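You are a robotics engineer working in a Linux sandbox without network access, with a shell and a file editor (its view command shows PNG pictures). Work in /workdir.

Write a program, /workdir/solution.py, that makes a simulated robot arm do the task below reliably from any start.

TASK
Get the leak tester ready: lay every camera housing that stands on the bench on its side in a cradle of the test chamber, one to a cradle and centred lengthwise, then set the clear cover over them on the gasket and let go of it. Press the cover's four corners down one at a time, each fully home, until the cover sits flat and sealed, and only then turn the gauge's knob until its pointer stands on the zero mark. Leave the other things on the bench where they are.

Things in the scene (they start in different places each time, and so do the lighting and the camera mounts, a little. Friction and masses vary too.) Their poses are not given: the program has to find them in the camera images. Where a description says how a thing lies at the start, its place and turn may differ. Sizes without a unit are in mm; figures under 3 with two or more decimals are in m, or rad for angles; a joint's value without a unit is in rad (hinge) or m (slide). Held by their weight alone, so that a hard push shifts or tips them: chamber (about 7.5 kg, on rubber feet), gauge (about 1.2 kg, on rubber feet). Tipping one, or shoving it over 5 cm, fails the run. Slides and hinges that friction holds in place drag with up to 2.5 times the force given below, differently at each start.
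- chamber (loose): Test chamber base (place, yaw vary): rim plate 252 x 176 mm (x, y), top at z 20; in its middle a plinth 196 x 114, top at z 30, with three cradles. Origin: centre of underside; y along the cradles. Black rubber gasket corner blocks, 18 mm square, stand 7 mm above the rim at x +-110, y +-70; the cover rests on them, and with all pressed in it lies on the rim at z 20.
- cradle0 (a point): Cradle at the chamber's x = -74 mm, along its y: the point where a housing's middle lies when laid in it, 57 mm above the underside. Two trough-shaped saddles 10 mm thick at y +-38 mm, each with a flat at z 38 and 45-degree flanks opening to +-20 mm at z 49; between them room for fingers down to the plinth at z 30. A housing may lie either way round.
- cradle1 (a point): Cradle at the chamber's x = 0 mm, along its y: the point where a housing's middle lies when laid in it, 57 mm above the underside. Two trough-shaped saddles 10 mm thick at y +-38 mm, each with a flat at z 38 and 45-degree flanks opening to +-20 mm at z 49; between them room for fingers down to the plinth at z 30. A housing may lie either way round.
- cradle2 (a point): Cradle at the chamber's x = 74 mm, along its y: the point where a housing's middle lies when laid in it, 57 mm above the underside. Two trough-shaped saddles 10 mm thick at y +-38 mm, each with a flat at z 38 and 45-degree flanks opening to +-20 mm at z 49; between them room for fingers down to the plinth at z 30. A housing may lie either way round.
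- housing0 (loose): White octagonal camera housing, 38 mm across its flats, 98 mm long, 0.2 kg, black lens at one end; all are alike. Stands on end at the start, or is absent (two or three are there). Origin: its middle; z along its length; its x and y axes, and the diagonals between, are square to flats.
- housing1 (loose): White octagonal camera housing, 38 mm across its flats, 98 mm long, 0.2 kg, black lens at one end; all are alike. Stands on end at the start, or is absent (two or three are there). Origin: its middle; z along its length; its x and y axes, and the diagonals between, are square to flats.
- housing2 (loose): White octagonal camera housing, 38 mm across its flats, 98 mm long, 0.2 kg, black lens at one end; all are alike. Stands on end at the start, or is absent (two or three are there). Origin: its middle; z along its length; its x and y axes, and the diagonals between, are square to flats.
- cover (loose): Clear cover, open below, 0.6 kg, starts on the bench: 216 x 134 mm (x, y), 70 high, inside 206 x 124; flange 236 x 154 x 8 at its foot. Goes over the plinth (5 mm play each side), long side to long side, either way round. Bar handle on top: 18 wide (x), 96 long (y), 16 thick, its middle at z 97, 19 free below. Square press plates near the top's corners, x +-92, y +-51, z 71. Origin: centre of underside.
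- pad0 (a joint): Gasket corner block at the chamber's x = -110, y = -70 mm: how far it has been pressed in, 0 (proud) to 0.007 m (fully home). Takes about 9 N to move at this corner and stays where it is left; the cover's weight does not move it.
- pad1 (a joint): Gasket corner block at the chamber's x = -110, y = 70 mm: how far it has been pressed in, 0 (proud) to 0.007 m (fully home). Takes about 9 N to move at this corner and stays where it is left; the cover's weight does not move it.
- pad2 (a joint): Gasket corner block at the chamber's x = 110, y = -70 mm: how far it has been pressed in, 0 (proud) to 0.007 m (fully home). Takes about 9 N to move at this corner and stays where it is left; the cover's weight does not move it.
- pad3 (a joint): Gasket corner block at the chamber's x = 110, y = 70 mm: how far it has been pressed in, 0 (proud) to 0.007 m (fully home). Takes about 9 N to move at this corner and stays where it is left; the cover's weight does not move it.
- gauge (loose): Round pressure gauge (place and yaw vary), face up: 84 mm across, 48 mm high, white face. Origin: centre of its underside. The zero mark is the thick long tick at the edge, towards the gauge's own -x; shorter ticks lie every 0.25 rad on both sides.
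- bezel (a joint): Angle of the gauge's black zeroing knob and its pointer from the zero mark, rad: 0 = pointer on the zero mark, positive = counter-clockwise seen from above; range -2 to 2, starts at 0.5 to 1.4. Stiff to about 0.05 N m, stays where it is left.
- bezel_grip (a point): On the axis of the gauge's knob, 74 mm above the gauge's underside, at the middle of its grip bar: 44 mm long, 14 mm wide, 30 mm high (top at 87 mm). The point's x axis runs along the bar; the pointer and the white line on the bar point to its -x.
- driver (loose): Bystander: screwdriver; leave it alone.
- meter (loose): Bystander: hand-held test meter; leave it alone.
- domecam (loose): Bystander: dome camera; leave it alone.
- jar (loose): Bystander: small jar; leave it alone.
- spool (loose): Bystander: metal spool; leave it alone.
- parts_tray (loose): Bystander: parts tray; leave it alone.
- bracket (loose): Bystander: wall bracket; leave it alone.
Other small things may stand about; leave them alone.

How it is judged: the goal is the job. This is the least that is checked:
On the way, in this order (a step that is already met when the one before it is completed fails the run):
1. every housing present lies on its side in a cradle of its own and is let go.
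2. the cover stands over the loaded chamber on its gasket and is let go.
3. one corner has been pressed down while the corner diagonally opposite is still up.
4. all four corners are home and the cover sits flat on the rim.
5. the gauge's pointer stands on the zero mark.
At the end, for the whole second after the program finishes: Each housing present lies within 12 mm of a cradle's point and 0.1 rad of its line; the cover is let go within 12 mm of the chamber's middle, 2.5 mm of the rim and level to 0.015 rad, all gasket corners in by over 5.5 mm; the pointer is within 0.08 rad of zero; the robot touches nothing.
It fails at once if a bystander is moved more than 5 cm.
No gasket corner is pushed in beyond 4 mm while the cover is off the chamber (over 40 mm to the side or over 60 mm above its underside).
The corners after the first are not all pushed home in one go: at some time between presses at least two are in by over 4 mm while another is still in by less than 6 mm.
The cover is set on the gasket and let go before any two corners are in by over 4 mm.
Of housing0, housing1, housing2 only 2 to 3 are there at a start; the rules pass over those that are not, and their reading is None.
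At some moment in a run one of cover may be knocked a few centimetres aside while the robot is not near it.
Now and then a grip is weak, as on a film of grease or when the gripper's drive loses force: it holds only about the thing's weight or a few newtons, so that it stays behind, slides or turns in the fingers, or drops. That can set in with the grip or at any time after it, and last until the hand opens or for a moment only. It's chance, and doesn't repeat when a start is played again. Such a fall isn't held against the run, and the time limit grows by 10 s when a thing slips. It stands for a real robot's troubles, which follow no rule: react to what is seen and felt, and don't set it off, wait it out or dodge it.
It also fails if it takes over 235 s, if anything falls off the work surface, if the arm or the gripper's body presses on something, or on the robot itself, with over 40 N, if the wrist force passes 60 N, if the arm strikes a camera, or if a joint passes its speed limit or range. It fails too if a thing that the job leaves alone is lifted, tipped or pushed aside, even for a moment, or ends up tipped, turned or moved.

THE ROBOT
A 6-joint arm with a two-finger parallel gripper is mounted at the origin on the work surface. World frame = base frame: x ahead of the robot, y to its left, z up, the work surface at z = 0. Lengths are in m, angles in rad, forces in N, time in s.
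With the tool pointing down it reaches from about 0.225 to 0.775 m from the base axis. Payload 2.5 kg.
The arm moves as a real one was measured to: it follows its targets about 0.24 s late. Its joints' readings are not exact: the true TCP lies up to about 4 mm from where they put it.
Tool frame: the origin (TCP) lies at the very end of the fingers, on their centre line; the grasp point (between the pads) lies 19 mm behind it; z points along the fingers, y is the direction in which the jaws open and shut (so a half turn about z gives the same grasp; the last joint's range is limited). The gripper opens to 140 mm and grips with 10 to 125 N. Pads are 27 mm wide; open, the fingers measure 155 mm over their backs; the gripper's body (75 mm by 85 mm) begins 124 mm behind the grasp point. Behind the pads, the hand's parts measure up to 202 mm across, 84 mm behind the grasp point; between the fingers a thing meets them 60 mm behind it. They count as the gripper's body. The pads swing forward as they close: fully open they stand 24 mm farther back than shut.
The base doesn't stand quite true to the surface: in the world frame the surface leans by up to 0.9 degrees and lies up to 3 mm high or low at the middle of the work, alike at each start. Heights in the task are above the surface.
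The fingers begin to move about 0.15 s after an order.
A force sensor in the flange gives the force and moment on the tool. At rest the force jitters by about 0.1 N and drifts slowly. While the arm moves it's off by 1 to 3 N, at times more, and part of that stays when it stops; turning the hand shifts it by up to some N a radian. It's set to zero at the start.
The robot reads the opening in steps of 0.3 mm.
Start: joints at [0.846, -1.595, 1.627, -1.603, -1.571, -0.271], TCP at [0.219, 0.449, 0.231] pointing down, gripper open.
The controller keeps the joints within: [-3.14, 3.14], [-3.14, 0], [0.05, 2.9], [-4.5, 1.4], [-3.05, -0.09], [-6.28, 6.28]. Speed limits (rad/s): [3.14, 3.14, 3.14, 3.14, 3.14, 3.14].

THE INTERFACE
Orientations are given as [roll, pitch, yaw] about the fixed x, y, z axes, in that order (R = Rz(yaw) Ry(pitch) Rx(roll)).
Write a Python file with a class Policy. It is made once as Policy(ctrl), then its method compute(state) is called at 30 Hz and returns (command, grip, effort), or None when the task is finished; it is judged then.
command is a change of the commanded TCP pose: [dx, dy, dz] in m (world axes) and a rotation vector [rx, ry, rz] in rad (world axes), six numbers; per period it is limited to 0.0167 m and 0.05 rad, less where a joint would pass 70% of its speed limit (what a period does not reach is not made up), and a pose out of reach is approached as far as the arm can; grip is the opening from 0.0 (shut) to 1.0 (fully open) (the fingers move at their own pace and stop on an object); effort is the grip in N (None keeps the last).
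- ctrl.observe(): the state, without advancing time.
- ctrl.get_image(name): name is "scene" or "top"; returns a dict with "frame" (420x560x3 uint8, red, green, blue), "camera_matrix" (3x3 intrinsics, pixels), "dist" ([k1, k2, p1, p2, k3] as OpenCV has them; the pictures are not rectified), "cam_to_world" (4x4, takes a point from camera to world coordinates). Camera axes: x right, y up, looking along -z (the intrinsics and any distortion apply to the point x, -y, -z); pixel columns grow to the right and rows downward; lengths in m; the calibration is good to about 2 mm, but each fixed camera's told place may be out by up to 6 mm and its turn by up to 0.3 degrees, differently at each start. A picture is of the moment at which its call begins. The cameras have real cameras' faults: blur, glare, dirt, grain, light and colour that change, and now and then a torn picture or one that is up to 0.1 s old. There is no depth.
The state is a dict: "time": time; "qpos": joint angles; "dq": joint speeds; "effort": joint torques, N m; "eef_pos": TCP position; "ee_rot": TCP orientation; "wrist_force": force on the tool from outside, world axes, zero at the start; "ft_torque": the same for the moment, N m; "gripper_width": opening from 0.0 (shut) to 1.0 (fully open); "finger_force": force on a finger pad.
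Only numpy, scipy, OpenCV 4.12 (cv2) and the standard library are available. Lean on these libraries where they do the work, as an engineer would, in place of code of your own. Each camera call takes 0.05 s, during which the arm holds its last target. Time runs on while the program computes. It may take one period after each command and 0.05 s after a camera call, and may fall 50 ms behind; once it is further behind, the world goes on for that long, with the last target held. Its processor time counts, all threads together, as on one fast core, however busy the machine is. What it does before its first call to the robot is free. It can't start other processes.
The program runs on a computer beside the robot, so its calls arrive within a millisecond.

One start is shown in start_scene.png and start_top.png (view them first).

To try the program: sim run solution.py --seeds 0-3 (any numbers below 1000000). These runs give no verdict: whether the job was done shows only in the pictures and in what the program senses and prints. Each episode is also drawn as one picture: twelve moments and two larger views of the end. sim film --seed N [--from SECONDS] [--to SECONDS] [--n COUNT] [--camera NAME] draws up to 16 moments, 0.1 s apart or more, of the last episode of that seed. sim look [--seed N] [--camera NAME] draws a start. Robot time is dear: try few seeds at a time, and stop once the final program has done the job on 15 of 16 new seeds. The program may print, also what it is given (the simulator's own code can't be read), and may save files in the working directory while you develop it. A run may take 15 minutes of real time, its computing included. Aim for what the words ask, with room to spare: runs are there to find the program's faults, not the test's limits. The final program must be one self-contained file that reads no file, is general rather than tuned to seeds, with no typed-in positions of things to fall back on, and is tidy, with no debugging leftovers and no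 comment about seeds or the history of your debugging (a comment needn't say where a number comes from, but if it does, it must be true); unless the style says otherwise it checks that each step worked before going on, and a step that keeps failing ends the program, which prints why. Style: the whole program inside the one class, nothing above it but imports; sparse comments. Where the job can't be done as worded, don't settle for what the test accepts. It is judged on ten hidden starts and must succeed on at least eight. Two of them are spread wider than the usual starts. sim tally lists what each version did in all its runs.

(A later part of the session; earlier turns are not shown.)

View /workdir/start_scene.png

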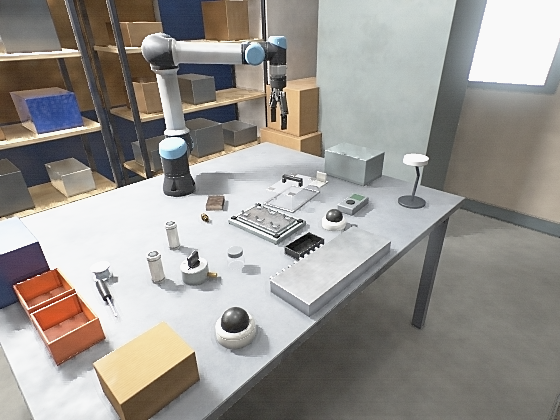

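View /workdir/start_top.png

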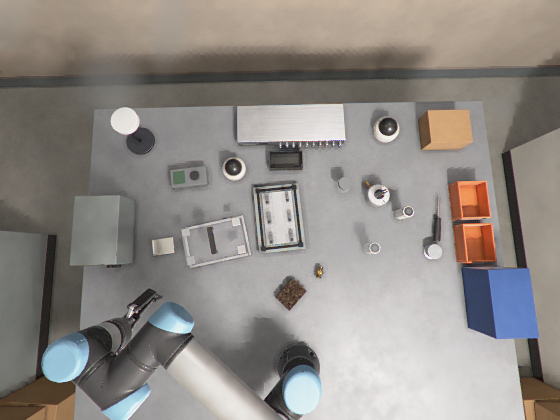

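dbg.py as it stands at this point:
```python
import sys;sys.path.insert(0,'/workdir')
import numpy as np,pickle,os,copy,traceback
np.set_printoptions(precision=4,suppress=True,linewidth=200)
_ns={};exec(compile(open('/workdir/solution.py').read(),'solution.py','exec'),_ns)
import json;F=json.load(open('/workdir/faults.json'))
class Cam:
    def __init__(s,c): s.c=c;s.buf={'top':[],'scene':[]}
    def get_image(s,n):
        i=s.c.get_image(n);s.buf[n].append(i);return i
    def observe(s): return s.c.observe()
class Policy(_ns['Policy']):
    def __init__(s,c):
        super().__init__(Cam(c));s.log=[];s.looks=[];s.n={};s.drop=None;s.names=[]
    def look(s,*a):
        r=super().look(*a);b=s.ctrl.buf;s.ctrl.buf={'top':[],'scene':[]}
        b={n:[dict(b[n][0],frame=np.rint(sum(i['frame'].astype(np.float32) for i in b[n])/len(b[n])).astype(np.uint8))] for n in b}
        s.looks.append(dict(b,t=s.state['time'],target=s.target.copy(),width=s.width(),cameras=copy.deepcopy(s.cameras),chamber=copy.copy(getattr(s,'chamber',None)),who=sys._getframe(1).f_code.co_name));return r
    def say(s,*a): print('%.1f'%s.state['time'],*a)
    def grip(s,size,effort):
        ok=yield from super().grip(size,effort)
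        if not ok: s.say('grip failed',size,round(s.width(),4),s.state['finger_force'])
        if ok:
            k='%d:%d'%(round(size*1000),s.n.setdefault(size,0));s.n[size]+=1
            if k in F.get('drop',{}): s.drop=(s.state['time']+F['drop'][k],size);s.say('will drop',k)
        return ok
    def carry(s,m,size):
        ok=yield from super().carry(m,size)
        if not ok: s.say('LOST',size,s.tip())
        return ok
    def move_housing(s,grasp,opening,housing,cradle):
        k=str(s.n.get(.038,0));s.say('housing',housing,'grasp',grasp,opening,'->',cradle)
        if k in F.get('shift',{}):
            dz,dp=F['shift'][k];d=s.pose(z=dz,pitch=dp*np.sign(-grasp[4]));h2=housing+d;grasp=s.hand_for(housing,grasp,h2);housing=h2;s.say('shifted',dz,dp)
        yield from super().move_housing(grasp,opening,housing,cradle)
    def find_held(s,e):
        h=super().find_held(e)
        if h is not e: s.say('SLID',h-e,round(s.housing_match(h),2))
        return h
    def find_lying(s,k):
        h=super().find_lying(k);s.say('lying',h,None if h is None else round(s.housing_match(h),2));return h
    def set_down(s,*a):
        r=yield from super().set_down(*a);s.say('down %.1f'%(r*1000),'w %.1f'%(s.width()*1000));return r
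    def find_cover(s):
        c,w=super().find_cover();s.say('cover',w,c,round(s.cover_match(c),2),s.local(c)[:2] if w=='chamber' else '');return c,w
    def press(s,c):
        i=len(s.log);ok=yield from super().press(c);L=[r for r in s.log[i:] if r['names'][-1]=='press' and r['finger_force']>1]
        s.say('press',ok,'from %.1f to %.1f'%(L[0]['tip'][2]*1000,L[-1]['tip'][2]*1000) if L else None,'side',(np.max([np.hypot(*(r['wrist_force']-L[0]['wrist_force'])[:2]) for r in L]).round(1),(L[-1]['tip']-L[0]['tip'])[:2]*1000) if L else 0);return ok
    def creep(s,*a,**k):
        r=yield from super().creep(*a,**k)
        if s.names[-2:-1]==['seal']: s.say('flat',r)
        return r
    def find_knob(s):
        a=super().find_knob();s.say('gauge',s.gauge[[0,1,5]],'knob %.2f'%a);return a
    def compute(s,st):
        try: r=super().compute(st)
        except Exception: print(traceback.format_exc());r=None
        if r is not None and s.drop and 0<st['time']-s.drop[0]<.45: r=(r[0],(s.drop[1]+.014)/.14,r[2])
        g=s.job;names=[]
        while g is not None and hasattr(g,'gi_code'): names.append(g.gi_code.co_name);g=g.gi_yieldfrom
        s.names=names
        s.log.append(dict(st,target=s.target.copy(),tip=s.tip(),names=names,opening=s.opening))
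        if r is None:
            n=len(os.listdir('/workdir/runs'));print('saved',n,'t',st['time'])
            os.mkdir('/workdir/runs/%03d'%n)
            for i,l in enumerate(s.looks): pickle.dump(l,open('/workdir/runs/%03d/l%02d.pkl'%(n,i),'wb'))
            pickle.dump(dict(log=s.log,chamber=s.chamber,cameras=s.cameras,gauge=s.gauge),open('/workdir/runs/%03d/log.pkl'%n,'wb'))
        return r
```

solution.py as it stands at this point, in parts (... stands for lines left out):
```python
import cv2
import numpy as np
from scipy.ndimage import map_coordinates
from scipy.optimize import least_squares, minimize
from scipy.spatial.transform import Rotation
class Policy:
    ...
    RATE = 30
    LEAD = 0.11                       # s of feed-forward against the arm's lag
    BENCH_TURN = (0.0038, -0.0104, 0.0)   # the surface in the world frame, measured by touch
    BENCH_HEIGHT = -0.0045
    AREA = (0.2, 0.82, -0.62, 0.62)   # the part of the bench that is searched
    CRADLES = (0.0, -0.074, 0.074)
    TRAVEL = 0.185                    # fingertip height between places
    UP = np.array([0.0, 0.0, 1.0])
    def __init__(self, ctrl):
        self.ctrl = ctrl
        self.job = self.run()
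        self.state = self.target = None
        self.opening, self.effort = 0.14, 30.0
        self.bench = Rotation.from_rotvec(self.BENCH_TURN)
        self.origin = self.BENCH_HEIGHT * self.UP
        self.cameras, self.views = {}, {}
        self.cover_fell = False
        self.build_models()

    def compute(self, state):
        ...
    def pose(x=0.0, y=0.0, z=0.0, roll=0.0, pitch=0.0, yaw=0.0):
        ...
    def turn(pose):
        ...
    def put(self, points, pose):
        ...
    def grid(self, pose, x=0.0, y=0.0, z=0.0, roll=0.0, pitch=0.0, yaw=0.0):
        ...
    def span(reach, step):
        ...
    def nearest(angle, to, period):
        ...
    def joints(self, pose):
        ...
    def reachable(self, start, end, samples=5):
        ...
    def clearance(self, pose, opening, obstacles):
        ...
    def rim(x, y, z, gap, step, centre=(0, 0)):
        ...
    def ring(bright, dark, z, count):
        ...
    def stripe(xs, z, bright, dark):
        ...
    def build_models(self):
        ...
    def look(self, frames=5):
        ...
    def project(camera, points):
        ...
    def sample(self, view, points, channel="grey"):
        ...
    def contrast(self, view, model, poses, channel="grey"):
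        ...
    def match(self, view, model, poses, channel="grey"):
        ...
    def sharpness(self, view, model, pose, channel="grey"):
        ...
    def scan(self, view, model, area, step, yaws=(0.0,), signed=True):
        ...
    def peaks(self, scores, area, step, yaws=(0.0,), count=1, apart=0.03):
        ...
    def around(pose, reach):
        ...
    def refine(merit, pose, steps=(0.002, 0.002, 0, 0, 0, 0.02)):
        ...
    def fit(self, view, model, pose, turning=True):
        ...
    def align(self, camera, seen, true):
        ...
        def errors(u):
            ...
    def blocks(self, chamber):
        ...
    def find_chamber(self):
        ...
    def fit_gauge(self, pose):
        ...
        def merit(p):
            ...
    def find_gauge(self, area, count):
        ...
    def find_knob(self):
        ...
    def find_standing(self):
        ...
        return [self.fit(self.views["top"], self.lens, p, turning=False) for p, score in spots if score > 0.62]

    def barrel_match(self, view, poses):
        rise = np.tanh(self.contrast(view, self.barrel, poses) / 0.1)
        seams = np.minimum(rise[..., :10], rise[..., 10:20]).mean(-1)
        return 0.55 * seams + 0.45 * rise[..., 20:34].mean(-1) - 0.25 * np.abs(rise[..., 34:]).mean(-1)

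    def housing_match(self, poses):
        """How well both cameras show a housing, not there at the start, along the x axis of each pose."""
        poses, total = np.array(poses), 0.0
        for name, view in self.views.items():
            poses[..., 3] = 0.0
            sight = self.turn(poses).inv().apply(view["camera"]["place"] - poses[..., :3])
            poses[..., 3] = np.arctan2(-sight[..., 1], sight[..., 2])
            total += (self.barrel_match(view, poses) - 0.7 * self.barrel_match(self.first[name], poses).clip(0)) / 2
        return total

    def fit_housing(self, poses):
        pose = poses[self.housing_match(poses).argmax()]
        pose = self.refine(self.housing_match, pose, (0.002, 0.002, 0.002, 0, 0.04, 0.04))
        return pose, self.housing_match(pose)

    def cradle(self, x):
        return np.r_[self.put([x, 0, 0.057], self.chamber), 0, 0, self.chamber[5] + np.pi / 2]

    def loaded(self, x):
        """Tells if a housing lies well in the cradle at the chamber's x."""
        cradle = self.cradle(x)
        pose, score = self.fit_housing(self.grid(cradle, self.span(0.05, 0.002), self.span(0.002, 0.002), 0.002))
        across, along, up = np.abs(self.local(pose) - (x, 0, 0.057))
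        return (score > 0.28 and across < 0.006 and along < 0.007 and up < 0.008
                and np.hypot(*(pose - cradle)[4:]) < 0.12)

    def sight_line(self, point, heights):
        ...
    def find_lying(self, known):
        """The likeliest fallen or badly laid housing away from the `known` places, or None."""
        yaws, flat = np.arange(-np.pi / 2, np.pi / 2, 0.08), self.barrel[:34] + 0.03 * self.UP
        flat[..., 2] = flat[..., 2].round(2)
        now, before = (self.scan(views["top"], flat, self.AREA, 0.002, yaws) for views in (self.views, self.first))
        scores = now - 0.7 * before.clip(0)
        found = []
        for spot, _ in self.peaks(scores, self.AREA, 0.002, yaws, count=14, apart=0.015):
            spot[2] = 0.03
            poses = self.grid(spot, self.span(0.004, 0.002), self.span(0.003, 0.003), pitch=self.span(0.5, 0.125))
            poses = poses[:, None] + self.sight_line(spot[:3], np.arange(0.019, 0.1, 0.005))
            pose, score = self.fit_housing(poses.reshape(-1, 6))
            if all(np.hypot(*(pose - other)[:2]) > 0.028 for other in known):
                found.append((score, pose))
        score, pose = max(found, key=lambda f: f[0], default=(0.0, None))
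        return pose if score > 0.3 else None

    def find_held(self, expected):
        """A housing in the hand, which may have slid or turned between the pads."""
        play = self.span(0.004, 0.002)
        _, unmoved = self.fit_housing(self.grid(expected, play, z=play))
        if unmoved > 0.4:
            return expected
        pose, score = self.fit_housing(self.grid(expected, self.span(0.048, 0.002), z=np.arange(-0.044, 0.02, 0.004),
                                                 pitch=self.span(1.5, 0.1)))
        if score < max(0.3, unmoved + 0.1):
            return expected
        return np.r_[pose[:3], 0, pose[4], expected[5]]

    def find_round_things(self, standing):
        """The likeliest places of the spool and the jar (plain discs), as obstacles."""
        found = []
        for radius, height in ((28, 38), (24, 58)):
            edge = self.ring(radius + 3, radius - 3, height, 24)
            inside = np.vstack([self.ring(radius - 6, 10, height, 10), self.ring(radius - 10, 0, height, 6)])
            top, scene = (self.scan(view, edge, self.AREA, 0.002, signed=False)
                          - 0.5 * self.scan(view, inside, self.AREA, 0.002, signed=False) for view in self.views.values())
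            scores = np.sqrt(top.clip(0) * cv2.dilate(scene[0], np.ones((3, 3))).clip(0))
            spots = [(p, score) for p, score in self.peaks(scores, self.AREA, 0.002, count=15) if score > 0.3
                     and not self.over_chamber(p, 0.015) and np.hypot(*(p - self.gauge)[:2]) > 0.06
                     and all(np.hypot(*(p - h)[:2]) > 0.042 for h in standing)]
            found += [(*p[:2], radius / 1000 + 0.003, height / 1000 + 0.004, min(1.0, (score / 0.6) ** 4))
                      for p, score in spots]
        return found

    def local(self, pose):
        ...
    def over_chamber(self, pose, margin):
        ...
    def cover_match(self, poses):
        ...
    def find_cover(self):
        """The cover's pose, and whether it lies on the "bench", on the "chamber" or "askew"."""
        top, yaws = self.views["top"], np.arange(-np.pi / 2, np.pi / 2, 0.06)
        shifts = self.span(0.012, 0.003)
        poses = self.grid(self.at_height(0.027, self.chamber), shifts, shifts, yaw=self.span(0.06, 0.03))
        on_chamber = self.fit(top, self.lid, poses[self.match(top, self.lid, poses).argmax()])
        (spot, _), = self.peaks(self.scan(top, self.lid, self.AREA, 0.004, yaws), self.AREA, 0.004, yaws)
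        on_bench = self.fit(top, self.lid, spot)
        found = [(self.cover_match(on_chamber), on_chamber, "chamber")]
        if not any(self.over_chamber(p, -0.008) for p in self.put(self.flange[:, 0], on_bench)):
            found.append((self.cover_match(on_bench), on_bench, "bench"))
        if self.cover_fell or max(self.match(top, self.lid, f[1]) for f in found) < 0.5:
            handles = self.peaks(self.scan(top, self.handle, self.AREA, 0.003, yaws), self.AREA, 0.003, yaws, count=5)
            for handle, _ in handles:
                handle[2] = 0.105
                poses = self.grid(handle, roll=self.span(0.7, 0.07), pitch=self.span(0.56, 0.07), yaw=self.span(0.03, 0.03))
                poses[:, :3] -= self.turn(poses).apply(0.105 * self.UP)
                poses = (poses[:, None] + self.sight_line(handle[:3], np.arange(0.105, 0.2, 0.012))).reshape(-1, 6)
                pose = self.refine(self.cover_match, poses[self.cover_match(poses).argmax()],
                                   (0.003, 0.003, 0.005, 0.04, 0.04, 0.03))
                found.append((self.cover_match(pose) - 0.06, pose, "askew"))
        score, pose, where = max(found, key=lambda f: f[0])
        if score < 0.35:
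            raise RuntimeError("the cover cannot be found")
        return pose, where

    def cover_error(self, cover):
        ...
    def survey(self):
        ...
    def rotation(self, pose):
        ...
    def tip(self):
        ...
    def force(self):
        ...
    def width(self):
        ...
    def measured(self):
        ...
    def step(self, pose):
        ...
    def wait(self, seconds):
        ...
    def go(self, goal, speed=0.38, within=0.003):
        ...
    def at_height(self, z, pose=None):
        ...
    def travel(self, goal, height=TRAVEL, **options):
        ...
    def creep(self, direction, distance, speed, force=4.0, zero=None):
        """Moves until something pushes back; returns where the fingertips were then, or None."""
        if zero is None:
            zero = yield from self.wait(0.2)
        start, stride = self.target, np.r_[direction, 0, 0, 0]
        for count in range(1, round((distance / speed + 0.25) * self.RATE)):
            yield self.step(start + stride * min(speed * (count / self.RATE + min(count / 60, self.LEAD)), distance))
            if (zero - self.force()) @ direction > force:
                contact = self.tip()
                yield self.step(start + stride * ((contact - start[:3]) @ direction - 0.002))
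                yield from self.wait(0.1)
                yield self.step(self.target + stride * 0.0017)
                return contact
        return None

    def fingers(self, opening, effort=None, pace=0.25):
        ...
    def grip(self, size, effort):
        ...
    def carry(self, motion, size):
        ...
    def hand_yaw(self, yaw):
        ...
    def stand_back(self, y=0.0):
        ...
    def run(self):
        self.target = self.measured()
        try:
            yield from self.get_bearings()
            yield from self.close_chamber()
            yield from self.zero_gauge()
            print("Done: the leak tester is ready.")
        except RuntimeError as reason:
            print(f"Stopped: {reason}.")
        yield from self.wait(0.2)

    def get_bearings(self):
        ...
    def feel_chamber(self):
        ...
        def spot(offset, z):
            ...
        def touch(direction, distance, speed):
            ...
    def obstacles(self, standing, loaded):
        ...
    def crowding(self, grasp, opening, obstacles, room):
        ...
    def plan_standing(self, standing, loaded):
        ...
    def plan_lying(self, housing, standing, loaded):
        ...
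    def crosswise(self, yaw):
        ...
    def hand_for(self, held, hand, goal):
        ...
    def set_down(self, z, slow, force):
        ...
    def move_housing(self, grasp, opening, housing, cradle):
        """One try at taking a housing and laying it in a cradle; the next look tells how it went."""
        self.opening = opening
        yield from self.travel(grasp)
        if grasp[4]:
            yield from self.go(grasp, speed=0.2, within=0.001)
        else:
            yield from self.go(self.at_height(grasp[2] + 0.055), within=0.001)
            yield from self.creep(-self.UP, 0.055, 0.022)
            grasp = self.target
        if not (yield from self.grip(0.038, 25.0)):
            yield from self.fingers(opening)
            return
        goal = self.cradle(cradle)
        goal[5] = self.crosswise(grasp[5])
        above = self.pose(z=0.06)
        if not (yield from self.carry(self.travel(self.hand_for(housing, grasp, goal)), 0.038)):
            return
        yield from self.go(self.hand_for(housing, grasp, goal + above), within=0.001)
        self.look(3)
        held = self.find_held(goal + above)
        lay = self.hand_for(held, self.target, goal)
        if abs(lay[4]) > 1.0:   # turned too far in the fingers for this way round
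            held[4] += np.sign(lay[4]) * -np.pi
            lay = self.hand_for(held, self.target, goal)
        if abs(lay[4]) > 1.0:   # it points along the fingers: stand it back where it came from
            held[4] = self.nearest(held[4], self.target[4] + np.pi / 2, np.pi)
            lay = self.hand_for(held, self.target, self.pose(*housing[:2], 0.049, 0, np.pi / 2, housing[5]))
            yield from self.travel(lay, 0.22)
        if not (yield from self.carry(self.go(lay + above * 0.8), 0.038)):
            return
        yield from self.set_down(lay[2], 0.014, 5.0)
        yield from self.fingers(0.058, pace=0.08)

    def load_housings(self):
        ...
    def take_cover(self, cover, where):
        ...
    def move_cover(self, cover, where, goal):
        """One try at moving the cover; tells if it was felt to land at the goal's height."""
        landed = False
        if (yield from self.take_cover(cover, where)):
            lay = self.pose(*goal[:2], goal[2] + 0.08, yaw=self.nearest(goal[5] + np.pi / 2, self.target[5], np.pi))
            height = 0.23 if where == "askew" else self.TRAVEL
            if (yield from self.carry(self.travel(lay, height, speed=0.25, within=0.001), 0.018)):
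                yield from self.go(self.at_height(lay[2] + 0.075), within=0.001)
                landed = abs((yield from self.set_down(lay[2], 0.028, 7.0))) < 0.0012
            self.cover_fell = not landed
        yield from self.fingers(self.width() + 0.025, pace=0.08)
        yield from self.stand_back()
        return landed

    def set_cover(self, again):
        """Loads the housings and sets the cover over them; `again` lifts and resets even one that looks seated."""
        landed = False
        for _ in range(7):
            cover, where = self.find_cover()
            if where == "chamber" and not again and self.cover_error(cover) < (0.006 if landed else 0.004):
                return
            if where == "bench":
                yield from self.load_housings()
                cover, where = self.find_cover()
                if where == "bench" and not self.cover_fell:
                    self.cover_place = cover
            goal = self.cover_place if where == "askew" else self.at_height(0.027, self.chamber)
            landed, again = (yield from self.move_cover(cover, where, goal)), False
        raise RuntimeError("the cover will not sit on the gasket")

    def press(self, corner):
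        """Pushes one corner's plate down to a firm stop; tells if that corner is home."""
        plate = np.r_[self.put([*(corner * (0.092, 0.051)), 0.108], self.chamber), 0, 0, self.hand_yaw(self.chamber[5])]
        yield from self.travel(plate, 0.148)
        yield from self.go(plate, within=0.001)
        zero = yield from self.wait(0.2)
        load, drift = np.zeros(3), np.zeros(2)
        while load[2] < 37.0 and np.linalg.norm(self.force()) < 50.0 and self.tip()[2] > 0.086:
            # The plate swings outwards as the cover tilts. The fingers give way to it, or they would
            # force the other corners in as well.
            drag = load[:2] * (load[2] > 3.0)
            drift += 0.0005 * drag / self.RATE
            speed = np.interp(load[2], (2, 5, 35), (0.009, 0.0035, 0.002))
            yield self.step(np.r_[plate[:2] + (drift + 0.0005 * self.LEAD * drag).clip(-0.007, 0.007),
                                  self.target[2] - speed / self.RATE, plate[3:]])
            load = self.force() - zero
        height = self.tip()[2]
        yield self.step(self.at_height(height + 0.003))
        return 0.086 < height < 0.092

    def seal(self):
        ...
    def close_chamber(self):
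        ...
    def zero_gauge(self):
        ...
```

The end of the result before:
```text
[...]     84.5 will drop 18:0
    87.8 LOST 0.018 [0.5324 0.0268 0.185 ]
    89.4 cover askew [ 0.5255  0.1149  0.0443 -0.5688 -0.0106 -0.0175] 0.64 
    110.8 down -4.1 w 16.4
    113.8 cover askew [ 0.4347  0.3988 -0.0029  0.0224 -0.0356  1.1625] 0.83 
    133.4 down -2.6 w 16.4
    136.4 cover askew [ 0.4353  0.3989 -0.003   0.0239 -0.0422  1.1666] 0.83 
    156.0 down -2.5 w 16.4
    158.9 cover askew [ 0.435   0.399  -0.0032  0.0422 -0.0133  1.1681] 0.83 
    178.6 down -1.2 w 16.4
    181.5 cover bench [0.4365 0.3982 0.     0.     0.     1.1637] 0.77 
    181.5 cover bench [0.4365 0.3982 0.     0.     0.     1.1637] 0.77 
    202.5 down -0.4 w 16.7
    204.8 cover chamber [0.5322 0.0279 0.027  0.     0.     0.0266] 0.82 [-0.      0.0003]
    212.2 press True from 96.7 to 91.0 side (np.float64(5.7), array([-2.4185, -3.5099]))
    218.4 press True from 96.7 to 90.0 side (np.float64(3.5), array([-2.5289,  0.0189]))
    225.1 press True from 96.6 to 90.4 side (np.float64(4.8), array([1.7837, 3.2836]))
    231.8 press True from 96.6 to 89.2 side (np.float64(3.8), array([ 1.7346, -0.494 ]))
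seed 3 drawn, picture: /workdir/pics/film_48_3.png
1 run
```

```bash
cd /workdir; ls runs; sim film --seed 3 --from 46 --to 57 --n 8; python3 - <<'E'
s=open('dbg.py').read()
s=s.replace("        if r is None:\n","        if st['time']>228: r=None\n        if r is None:\n")
open('dbg.py','w').write(s)
E
```

View /workdir/pics/film_48_3.png

```text
000
001
002
picture: /workdir/pics/part_0_3.png
```

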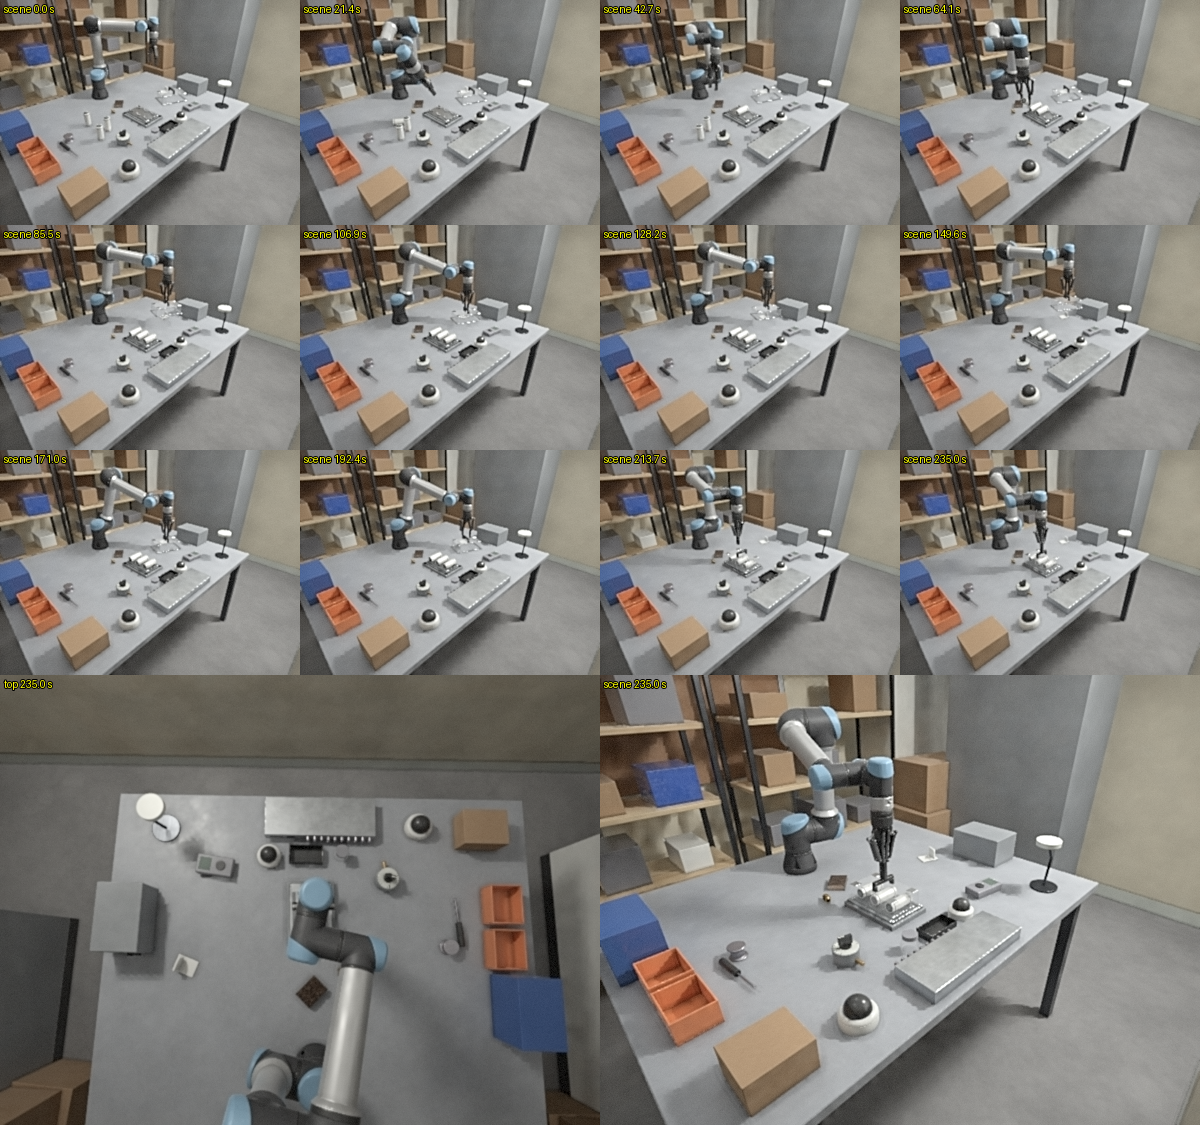

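View /workdir/pics/part_0_3.png

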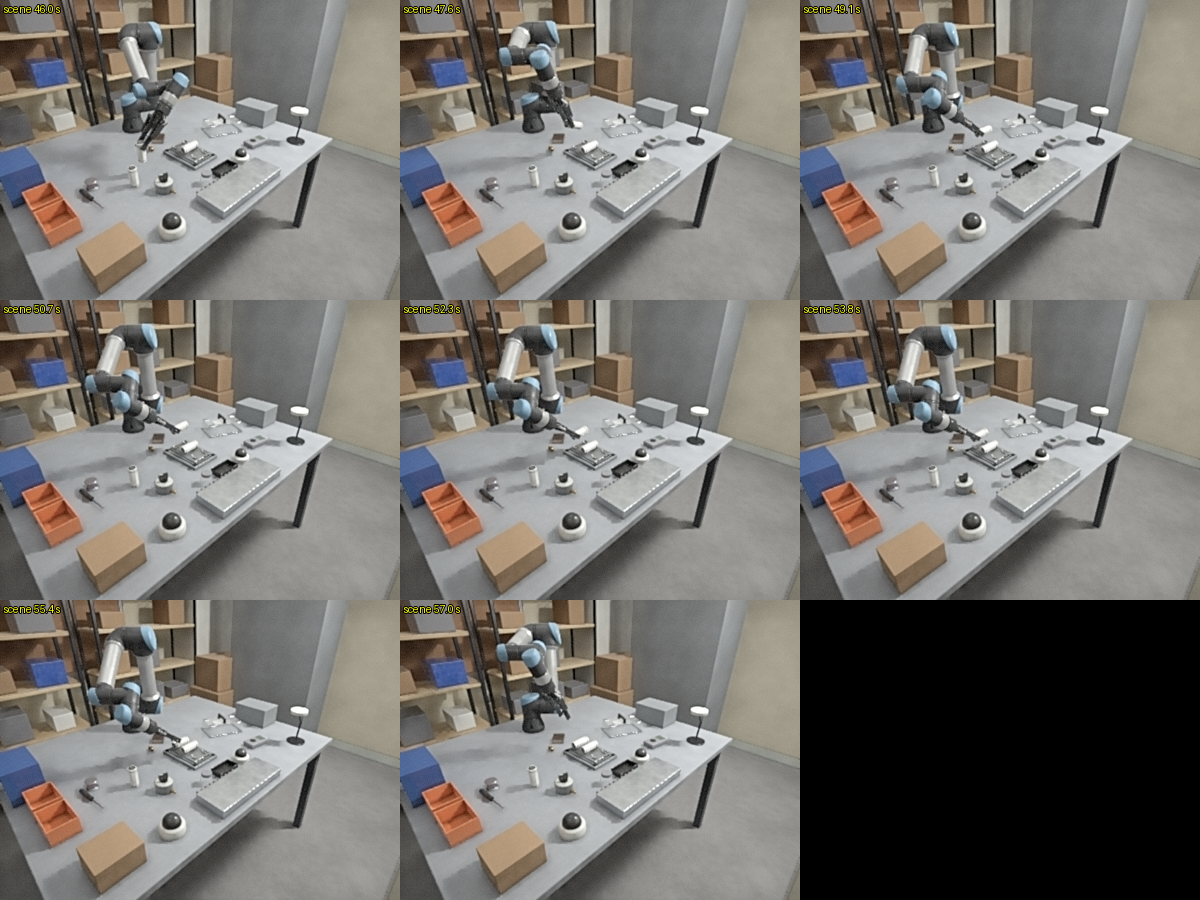

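```bash
cd /workdir; python3 - <<'E'
s=open('solution.py').read()
def rep(a,b):
    global s
    assert a in s,a
    s=s.replace(a,b)
rep('''    def housing_match(self, poses):
        """How well both cameras show a housing, not there at the start, along the x axis of each pose."""''','''    def housing_match(self, poses, before):
        """How well both cameras show a housing along the x axis of each pose that `before` did not."""''')
rep("self.barrel_match(self.first[name], poses)","self.barrel_match(before[name], poses)")
rep('''    def fit_housing(self, poses):
        pose = poses[self.housing_match(poses).argmax()]
        pose = self.refine(self.housing_match, pose, (0.002, 0.002, 0.002, 0, 0.04, 0.04))
        return pose, self.housing_match(pose)
''','''    def fit_housing(self, poses, before):
        pose = poses[self.housing_match(poses, before).argmax()]
        pose = self.refine(lambda p: self.housing_match(p, before), pose, (0.002, 0.002, 0.002, 0, 0.04, 0.04))
        return pose, self.housing_match(pose, before)
''')
rep('''        pose, score = self.fit_housing(self.grid(cradle, self.span(0.05, 0.002), self.span(0.002, 0.002), 0.002))
''','''        poses = self.grid(cradle, self.span(0.05, 0.002), self.span(0.002, 0.002), 0.002)
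        pose, score = self.fit_housing(poses, self.first)
''')
rep("self.fit_housing(poses.reshape(-1, 6))","self.fit_housing(poses.reshape(-1, 6), self.first)")
a=s.index("    def find_held");b=s.index("    def find_round_things")
s=s[:a]+'''    def find_held(self, expected):
        """A housing in the hand, which may have slid or turned between the pads."""
        before, play = self.views, self.span(0.004, 0.002)
        self.look(3)
        _, unmoved = self.fit_housing(self.grid(expected, play, z=play), before)
        if unmoved > 0.4:
            return expected
        poses = self.grid(expected, self.span(0.054, 0.002), z=self.span(0.054, 0.003), pitch=self.span(1.5, 0.1))
        pads = self.turn(poses).inv().apply(self.put([0, 0, 0.012], self.target) - poses[:, :3])
        pose, score = self.fit_housing(poses[(np.abs(pads[:, 0]) < 0.056) & (np.abs(pads[:, 2]) < 0.016)], before)
        return np.r_[pose[:3], 0, pose[4], expected[5]] if score > max(0.3, unmoved + 0.1) else expected

'''+s[b:]
rep('''        self.look(3)
        held = self.find_held''','''        held = self.find_held''')
rep('''                found.append((self.cover_match(pose) - 0.06, pose, "askew"))
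''','''                if not any(np.linalg.norm((pose - f[1])[:3]) < 0.013 and np.hypot(*pose[3:5]) < 0.1 for f in level):
                    found.append((self.cover_match(pose) - 0.05, pose, "askew"))
''')
rep('''        found = [(self.cover_match(on_chamber), on_chamber, "chamber")]''','''        level = [(self.cover_match(on_chamber), on_chamber, "chamber")]''')
rep('''            found.append((self.cover_match(on_bench), on_bench, "bench"))
''','''            level.append((self.cover_match(on_bench), on_bench, "bench"))
        found = list(level)
''')
rep("for f in found) < 0.5","for f in level) < 0.5")
a=s.index("    def set_cover");b=s.index("    def press")
s=s[:a]+'''    def set_cover(self, again):
        """Sets the cover on the gasket; `again` lifts and resets even one that looks seated."""
        landed = False
        for _ in range(7):
            cover, where = self.find_cover()
            if where == "chamber" and not again and self.cover_error(cover) < (0.006 if landed else 0.004):
                return
            if self.cover_place is None:
                self.cover_place = self.pose(*cover[:2], yaw=cover[5])
            elif where == "bench":   # a fall may have upset the housings
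                yield from self.load_housings()
                cover, where = self.find_cover()
            goal = self.cover_place if where == "askew" else self.at_height(0.027, self.chamber)
            landed, again = (yield from self.move_cover(cover, where, goal)), False
        raise RuntimeError("the cover will not sit on the gasket")

'''+s[b:]
rep("        self.cover_fell = False\n","        self.cover_fell, self.cover_place = False, None\n")
rep("            yield from self.close_chamber()\n","            yield from self.load_housings()\n            yield from self.close_chamber()\n")
rep('''                landed = abs((yield from self.set_down(lay[2], 0.028, 7.0))) < 0.0012
            self.cover_fell = not landed
''','''                landed = abs((yield from self.set_down(lay[2], 0.028, 7.0))) < (0.009 if where == "askew" else 0.0012)
            self.cover_fell = not landed
''')
rep("0.051)), 0.108]","0.051)), 0.106]")
open('solution.py','w').write(s)
s=open('dbg.py').read()
rep("h-e,round(s.housing_match(h),2))","h-e,round(s.housing_match(h,s.first),2))")
rep("None else round(s.housing_match(h),2))","None else round(s.housing_match(h,s.first),2))")
open('dbg.py','w').write(s)
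E
echo '{"drop":{"38:2":3.6,"18:0":3.6},"shift":{"0":[0.03,0],"1":[0.01,0.4]}}' > faults.json; sim run dbg.py --seeds 9
```

```text
seed 9: ran (137.77 s, 6.91 s of it while the program computed)
  peaks (forces smoothed over 0.04 s; joint_speed as a share of its limit): {'wrist_N': 38.27, 'joint_speed': 0.52}
  printed:
    12.0 housing [ 0.372  -0.2766  0.049   0.     -1.5708  1.5708] grasp [ 0.372  -0.2681  0.0435  0.     -0.7854  1.5708] 0.066 -> 0.0
    12.0 shifted 0.03 0
    21.1 SLID [ 0.0052 -0.0318  0.0009  0.      0.0538  0.    ] 0.17
    25.4 down 7.3 w 38.8
    27.9 housing [ 0.4037 -0.1841  0.049   0.     -1.5708  1.5708] grasp [ 0.4037 -0.1756  0.0435  0.     -0.7854  1.5708] 0.066 -> -0.074
    27.9 shifted 0.01 0.4
    34.7 SLID [ 0.0009 -0.0106 -0.0032  0.     -0.4322  0.    ] 0.4
    42.3 down -0.5 w 39.8
    44.5 housing [ 0.4047 -0.1845  0.049   0.     -1.5708  1.5708] grasp [ 0.4047 -0.1761  0.0435  0.     -0.7854  1.5708] 0.066 -> -0.074
    48.5 will drop 38:2
    56.9 down -0.7 w 39.6
    59.3 housing [ 0.6405 -0.1952  0.049   0.      1.5708  1.7453] grasp [ 0.6419 -0.2035  0.0435  0.      0.7854  1.7453] 0.066 -> 0.074
    72.2 down -0.1 w 37.0
    75.2 cover bench [0.4487 0.1941 0.     0.     0.     0.8952] 0.62 
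    85.8 will drop 18:0
    91.7 down 22.0 w 0.0
    94.1 cover chamber [ 0.5918 -0.049   0.027   0.      0.      0.1183] 0.86 [-0.001  0.001]
    103.0 press True from 94.1 to 90.2 side (np.float64(5.6), array([-1.4853, -2.2134]))
    108.5 press True from 93.8 to 89.6 side (np.float64(2.4), array([-1.6342, -0.0767]))
    114.7 press True from 94.0 to 89.9 side (np.float64(4.0), array([0.8666, 2.0914]))
    121.0 press True from 94.1 to 89.1 side (np.float64(3.9), array([ 0.8258, -0.4874]))
    126.3 gauge [ 0.5777 -0.3258  0.2709] knob 1.05
    135.7 gauge [ 0.5765 -0.3255  0.2741] knob 0.06
    Done: the leak tester is ready.
    saved 3 t 136.375
seed 9 drawn, picture: /workdir/pics/film_49_9.png
1 run
```

```bash
cd /workdir; python3 - <<'E'
s=open('solution.py').read()
def rep(a,b):
    global s
    assert a in s,a
    s=s.replace(a,b)
rep('''            if (zero - self.force()) @ direction > force:
''','''            if (zero - self.force()) @ direction > force or self.width() < width - 0.008:
''')
rep('''        start, stride = self.target, np.r_[direction, 0, 0, 0]
''','''        start, stride, width = self.target, np.r_[direction, 0, 0, 0], self.width()
''')
rep('''"""Moves until something pushes back; returns where the fingertips were then, or None."""''','''"""Moves until something pushes back or the grip is lost; returns the fingertips' place then, or None."""''')
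open('solution.py','w').write(s)
E
echo '{"drop":{"38:1":2.0,"18:0":0.25}}' > faults.json; sim run dbg.py --seeds 18; echo '{}' > faults.json; sim run dbg.py --seeds 100-102
```

```text
seed 18: ran (202.57 s, 13.43 s of it while the program computed)
  peaks (forces smoothed over 0.04 s; joint_speed as a share of its limit): {'wrist_N': 37.95, 'joint_speed': 0.4}
  printed:
    12.3 housing [ 0.4299 -0.1521  0.049   0.      1.5708  0.6981] grasp [ 0.4234 -0.1576  0.0435  0.      0.7854  0.6981] 0.066 -> 0.0
    25.7 down 1.3 w 37.0
    28.3 housing [ 0.4582 -0.2491  0.049   0.      1.5708  1.9199] grasp [ 0.4611 -0.257   0.0435  0.      0.7854  1.9199] 0.066 -> -0.074
    32.9 will drop 38:1
    35.9 LOST 0.038 [0.4994 0.0166 0.1844]
    36.9 lying [ 0.49   -0.1038  0.02    0.      0.0063  1.4346] 0.75
    36.9 housing [ 0.49   -0.1038  0.02    0.      0.0063  1.4346] grasp [ 0.49   -0.1038  0.009   0.      0.      1.4346] 0.066 -> -0.074
    46.3 LOST 0.038 [ 0.4909 -0.1042  0.1645]
    47.6 lying [ 0.4938 -0.0951  0.0196  0.      0.0371  1.4531] 0.68
    47.6 housing [ 0.4938 -0.0951  0.0196  0.      0.0371  1.4531] grasp [ 0.4938 -0.0951  0.0086  0.      0.      1.4531] 0.066 -> -0.074
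    57.8 grip failed 0.038 0.0581 0.0
    60.1 lying [ 0.491  -0.0938  0.0221  0.     -0.0043  1.5209] 0.76
    60.1 housing [ 0.491  -0.0938  0.0221  0.     -0.0043  1.5209] grasp [ 0.491  -0.0938  0.0111  0.      0.      1.5209] 0.066 -> -0.074
    75.6 down 3.5 w 37.0
    78.0 housing [ 0.4604 -0.3324  0.049   0.      1.5708  1.7453] grasp [ 0.4619 -0.3407  0.0435  0.      0.7854  1.7453] 0.066 -> 0.074
    91.2 down 3.1 w 37.5
    94.0 cover bench [0.5732 0.435  0.     0.     0.     0.7173] 0.57 
    105.3 will drop 18:0
    106.6 LOST 0.018 [0.5738 0.4079 0.1851]
    109.2 cover askew [ 0.5737  0.4228  0.0169 -0.0064 -0.0106  0.7188] 0.61 
    130.1 down -4.8 w 16.4
    133.4 cover bench [0.5705 0.4357 0.     0.     0.     0.7177] 0.58 
    133.4 cover bench [0.5705 0.4357 0.     0.     0.     0.7177] 0.58 
    154.6 down -0.4 w 16.7
    157.1 cover chamber [ 0.5797  0.0533  0.027   0.      0.     -0.1567] 0.81 [0.0001 0.    ]
    164.5 press True from 96.7 to 90.9 side (np.float64(6.5), array([-3.0585, -2.972 ]))
    170.5 press True from 96.7 to 90.0 side (np.float64(4.2), array([-2.4331,  0.4551]))
    177.3 press True from 96.8 to 90.3 side (np.float64(5.4), array([2.4541, 2.8299]))
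    183.9 press True from 96.5 to 89.1 side (np.float64(3.8), array([ 1.1227, -1.3604]))
    189.1 gauge [ 0.6026 -0.3085 -0.3112] knob 1.02
    200.4 gauge [ 0.6001 -0.3064 -0.3252] knob 0.06
    Done: the leak tester is ready.
    saved 4 t 201.1
seed 18 drawn, picture: /workdir/pics/film_50_18.png
1 run
seed 100: ran (108.98 s, 2.25 s of it while the program computed)
  peaks (forces smoothed over 0.04 s; joint_speed as a share of its limit): {'wrist_N': 38.77, 'joint_speed': 0.4}
  printed:
    13.6 housing [ 0.5301 -0.2381  0.049   0.      1.5708 -1.5708] grasp [ 0.5301 -0.2296  0.0435  0.      0.7854 -1.5708] 0.066 -> 0.0
    26.6 down 0.8 w 39.3
    29.0 housing [ 0.3952 -0.4375  0.049   0.      1.5708 -1.7453] grasp [ 0.3967 -0.4292  0.0435  0.      0.7854 -1.7453] 0.066 -> -0.074
    42.8 down -1.5 w 37.3
    45.1 cover bench [0.489  0.2126 0.     0.     0.     0.9933] 0.65 
    64.0 down 0.2 w 16.7
    66.3 cover chamber [ 0.5391 -0.0784  0.027   0.      0.     -0.    ] 0.93 [-0.0003 -0.0001]
    73.7 press True from 96.7 to 90.8 side (np.float64(4.9), array([-2.5465, -3.0432]))
    79.3 press True from 95.8 to 90.0 side (np.float64(4.6), array([-2.1027,  0.0269]))
    86.0 press True from 96.7 to 90.2 side (np.float64(4.4), array([1.9781, 3.2318]))
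    92.5 press True from 96.1 to 89.2 side (np.float64(3.9), array([ 1.3834, -0.7173]))
    97.6 gauge [ 0.545  -0.4219  0.1248] knob 0.66
    106.9 gauge [ 0.5449 -0.4215  0.1199] knob 0.06
    Done: the leak tester is ready.
    saved 5 t 107.6083
seed 101: ran (116.95 s, 4.82 s of it while the program computed)
  peaks (forces smoothed over 0.04 s; joint_speed as a share of its limit): {'wrist_N': 38.55, 'joint_speed': 0.48}
  printed:
    12.4 housing [ 0.6184 -0.189   0.049   0.     -1.5708 -0.6981] grasp [ 0.6249 -0.1944  0.0435  0.     -0.7854 -0.6981] 0.066 -> 0.0
    26.3 down -0.6 w 37.0
    28.7 housing [ 0.5592 -0.2749  0.049   0.     -1.5708 -2.618 ] grasp [ 0.5518 -0.2791  0.0435  0.     -0.7854 -2.618 ] 0.066 -> -0.074
    42.7 down 2.7 w 36.8
    44.9 cover bench [0.5284 0.357  0.     0.     0.     1.3633] 0.7 
    64.0 down 3.1 w 16.4
    66.2 cover chamber [ 0.5292 -0.0018  0.027   0.      0.      0.0448] 0.86 [-0.0005 -0.001 ]
    75.3 press True from 96.7 to 91.0 side (np.float64(5.4), array([-2.3663, -3.4569]))
    81.2 press True from 96.7 to 90.0 side (np.float64(4.0), array([-2.5521,  0.0049]))
    87.7 press True from 96.7 to 90.4 side (np.float64(4.5), array([1.8669, 3.3454]))
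    94.2 press True from 96.7 to 89.2 side (np.float64(3.5), array([ 1.5506, -0.7696]))
    99.2 gauge [ 0.4594 -0.2736  0.3289] knob 0.81
    107.5 gauge [ 0.4591 -0.2736  0.3019] knob 0.06
    114.9 gauge [ 0.4592 -0.2735  0.2933] knob 0.03
    Done: the leak tester is ready.
    saved 6 t 115.5833
seed 102: ran (119.56 s, 3.96 s of it while the program computed)
  peaks (forces smoothed over 0.04 s; joint_speed as a share of its limit): {'wrist_N': 37.77, 'joint_speed': 0.38}
  printed:
    11.8 housing [ 0.4577 -0.2346  0.049   0.     -1.5708 -1.3963] grasp [ 0.4592 -0.2429  0.0435  0.     -0.7854 -1.3963] 0.066 -> 0.0
    25.8 down -1.5 w 37.3
    28.3 housing [ 0.6524 -0.1922  0.049   0.      1.5708 -1.7453] grasp [ 0.6538 -0.1838  0.0435  0.      0.7854 -1.7453] 0.066 -> -0.074
    41.4 down -0.9 w 37.0
    44.0 cover bench [0.5481 0.3352 0.     0.     0.     0.6522] 0.67 
    51.9 grip failed 0.096 0.0 0.0
    54.9 cover bench [0.5888 0.3528 0.     0.     0.     0.6544] 0.71 
    54.9 cover bench [0.5888 0.3528 0.     0.     0.     0.6544] 0.71 
    74.6 down -0.2 w 16.7
    77.0 cover chamber [ 0.5627  0.0143  0.027   0.      0.     -0.0742] 0.87 [ 0.0005 -0.0006]
    84.4 press True from 96.7 to 90.9 side (np.float64(6.5), array([-2.7929, -3.158 ]))
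    90.4 press True from 96.7 to 90.0 side (np.float64(3.4), array([-2.4687,  0.3502]))
    97.0 press True from 96.8 to 90.3 side (np.float64(3.9), array([2.2318, 3.054 ]))
    103.6 press True from 96.7 to 89.1 side (np.float64(3.6), array([ 1.5177, -0.988 ]))
    108.7 gauge [ 0.4502 -0.3929 -0.2225] knob 0.66
    117.5 gauge [ 0.4501 -0.3926 -0.2256] knob 0.09
    Done: the leak tester is ready.
    saved 7 t 118.1583
seed 100 drawn, picture: /workdir/pics/film_53_100.png
seed 101 drawn, picture: /workdir/pics/film_53_101.png
seed 102 drawn, picture: /workdir/pics/film_53_102.png
3 run
```

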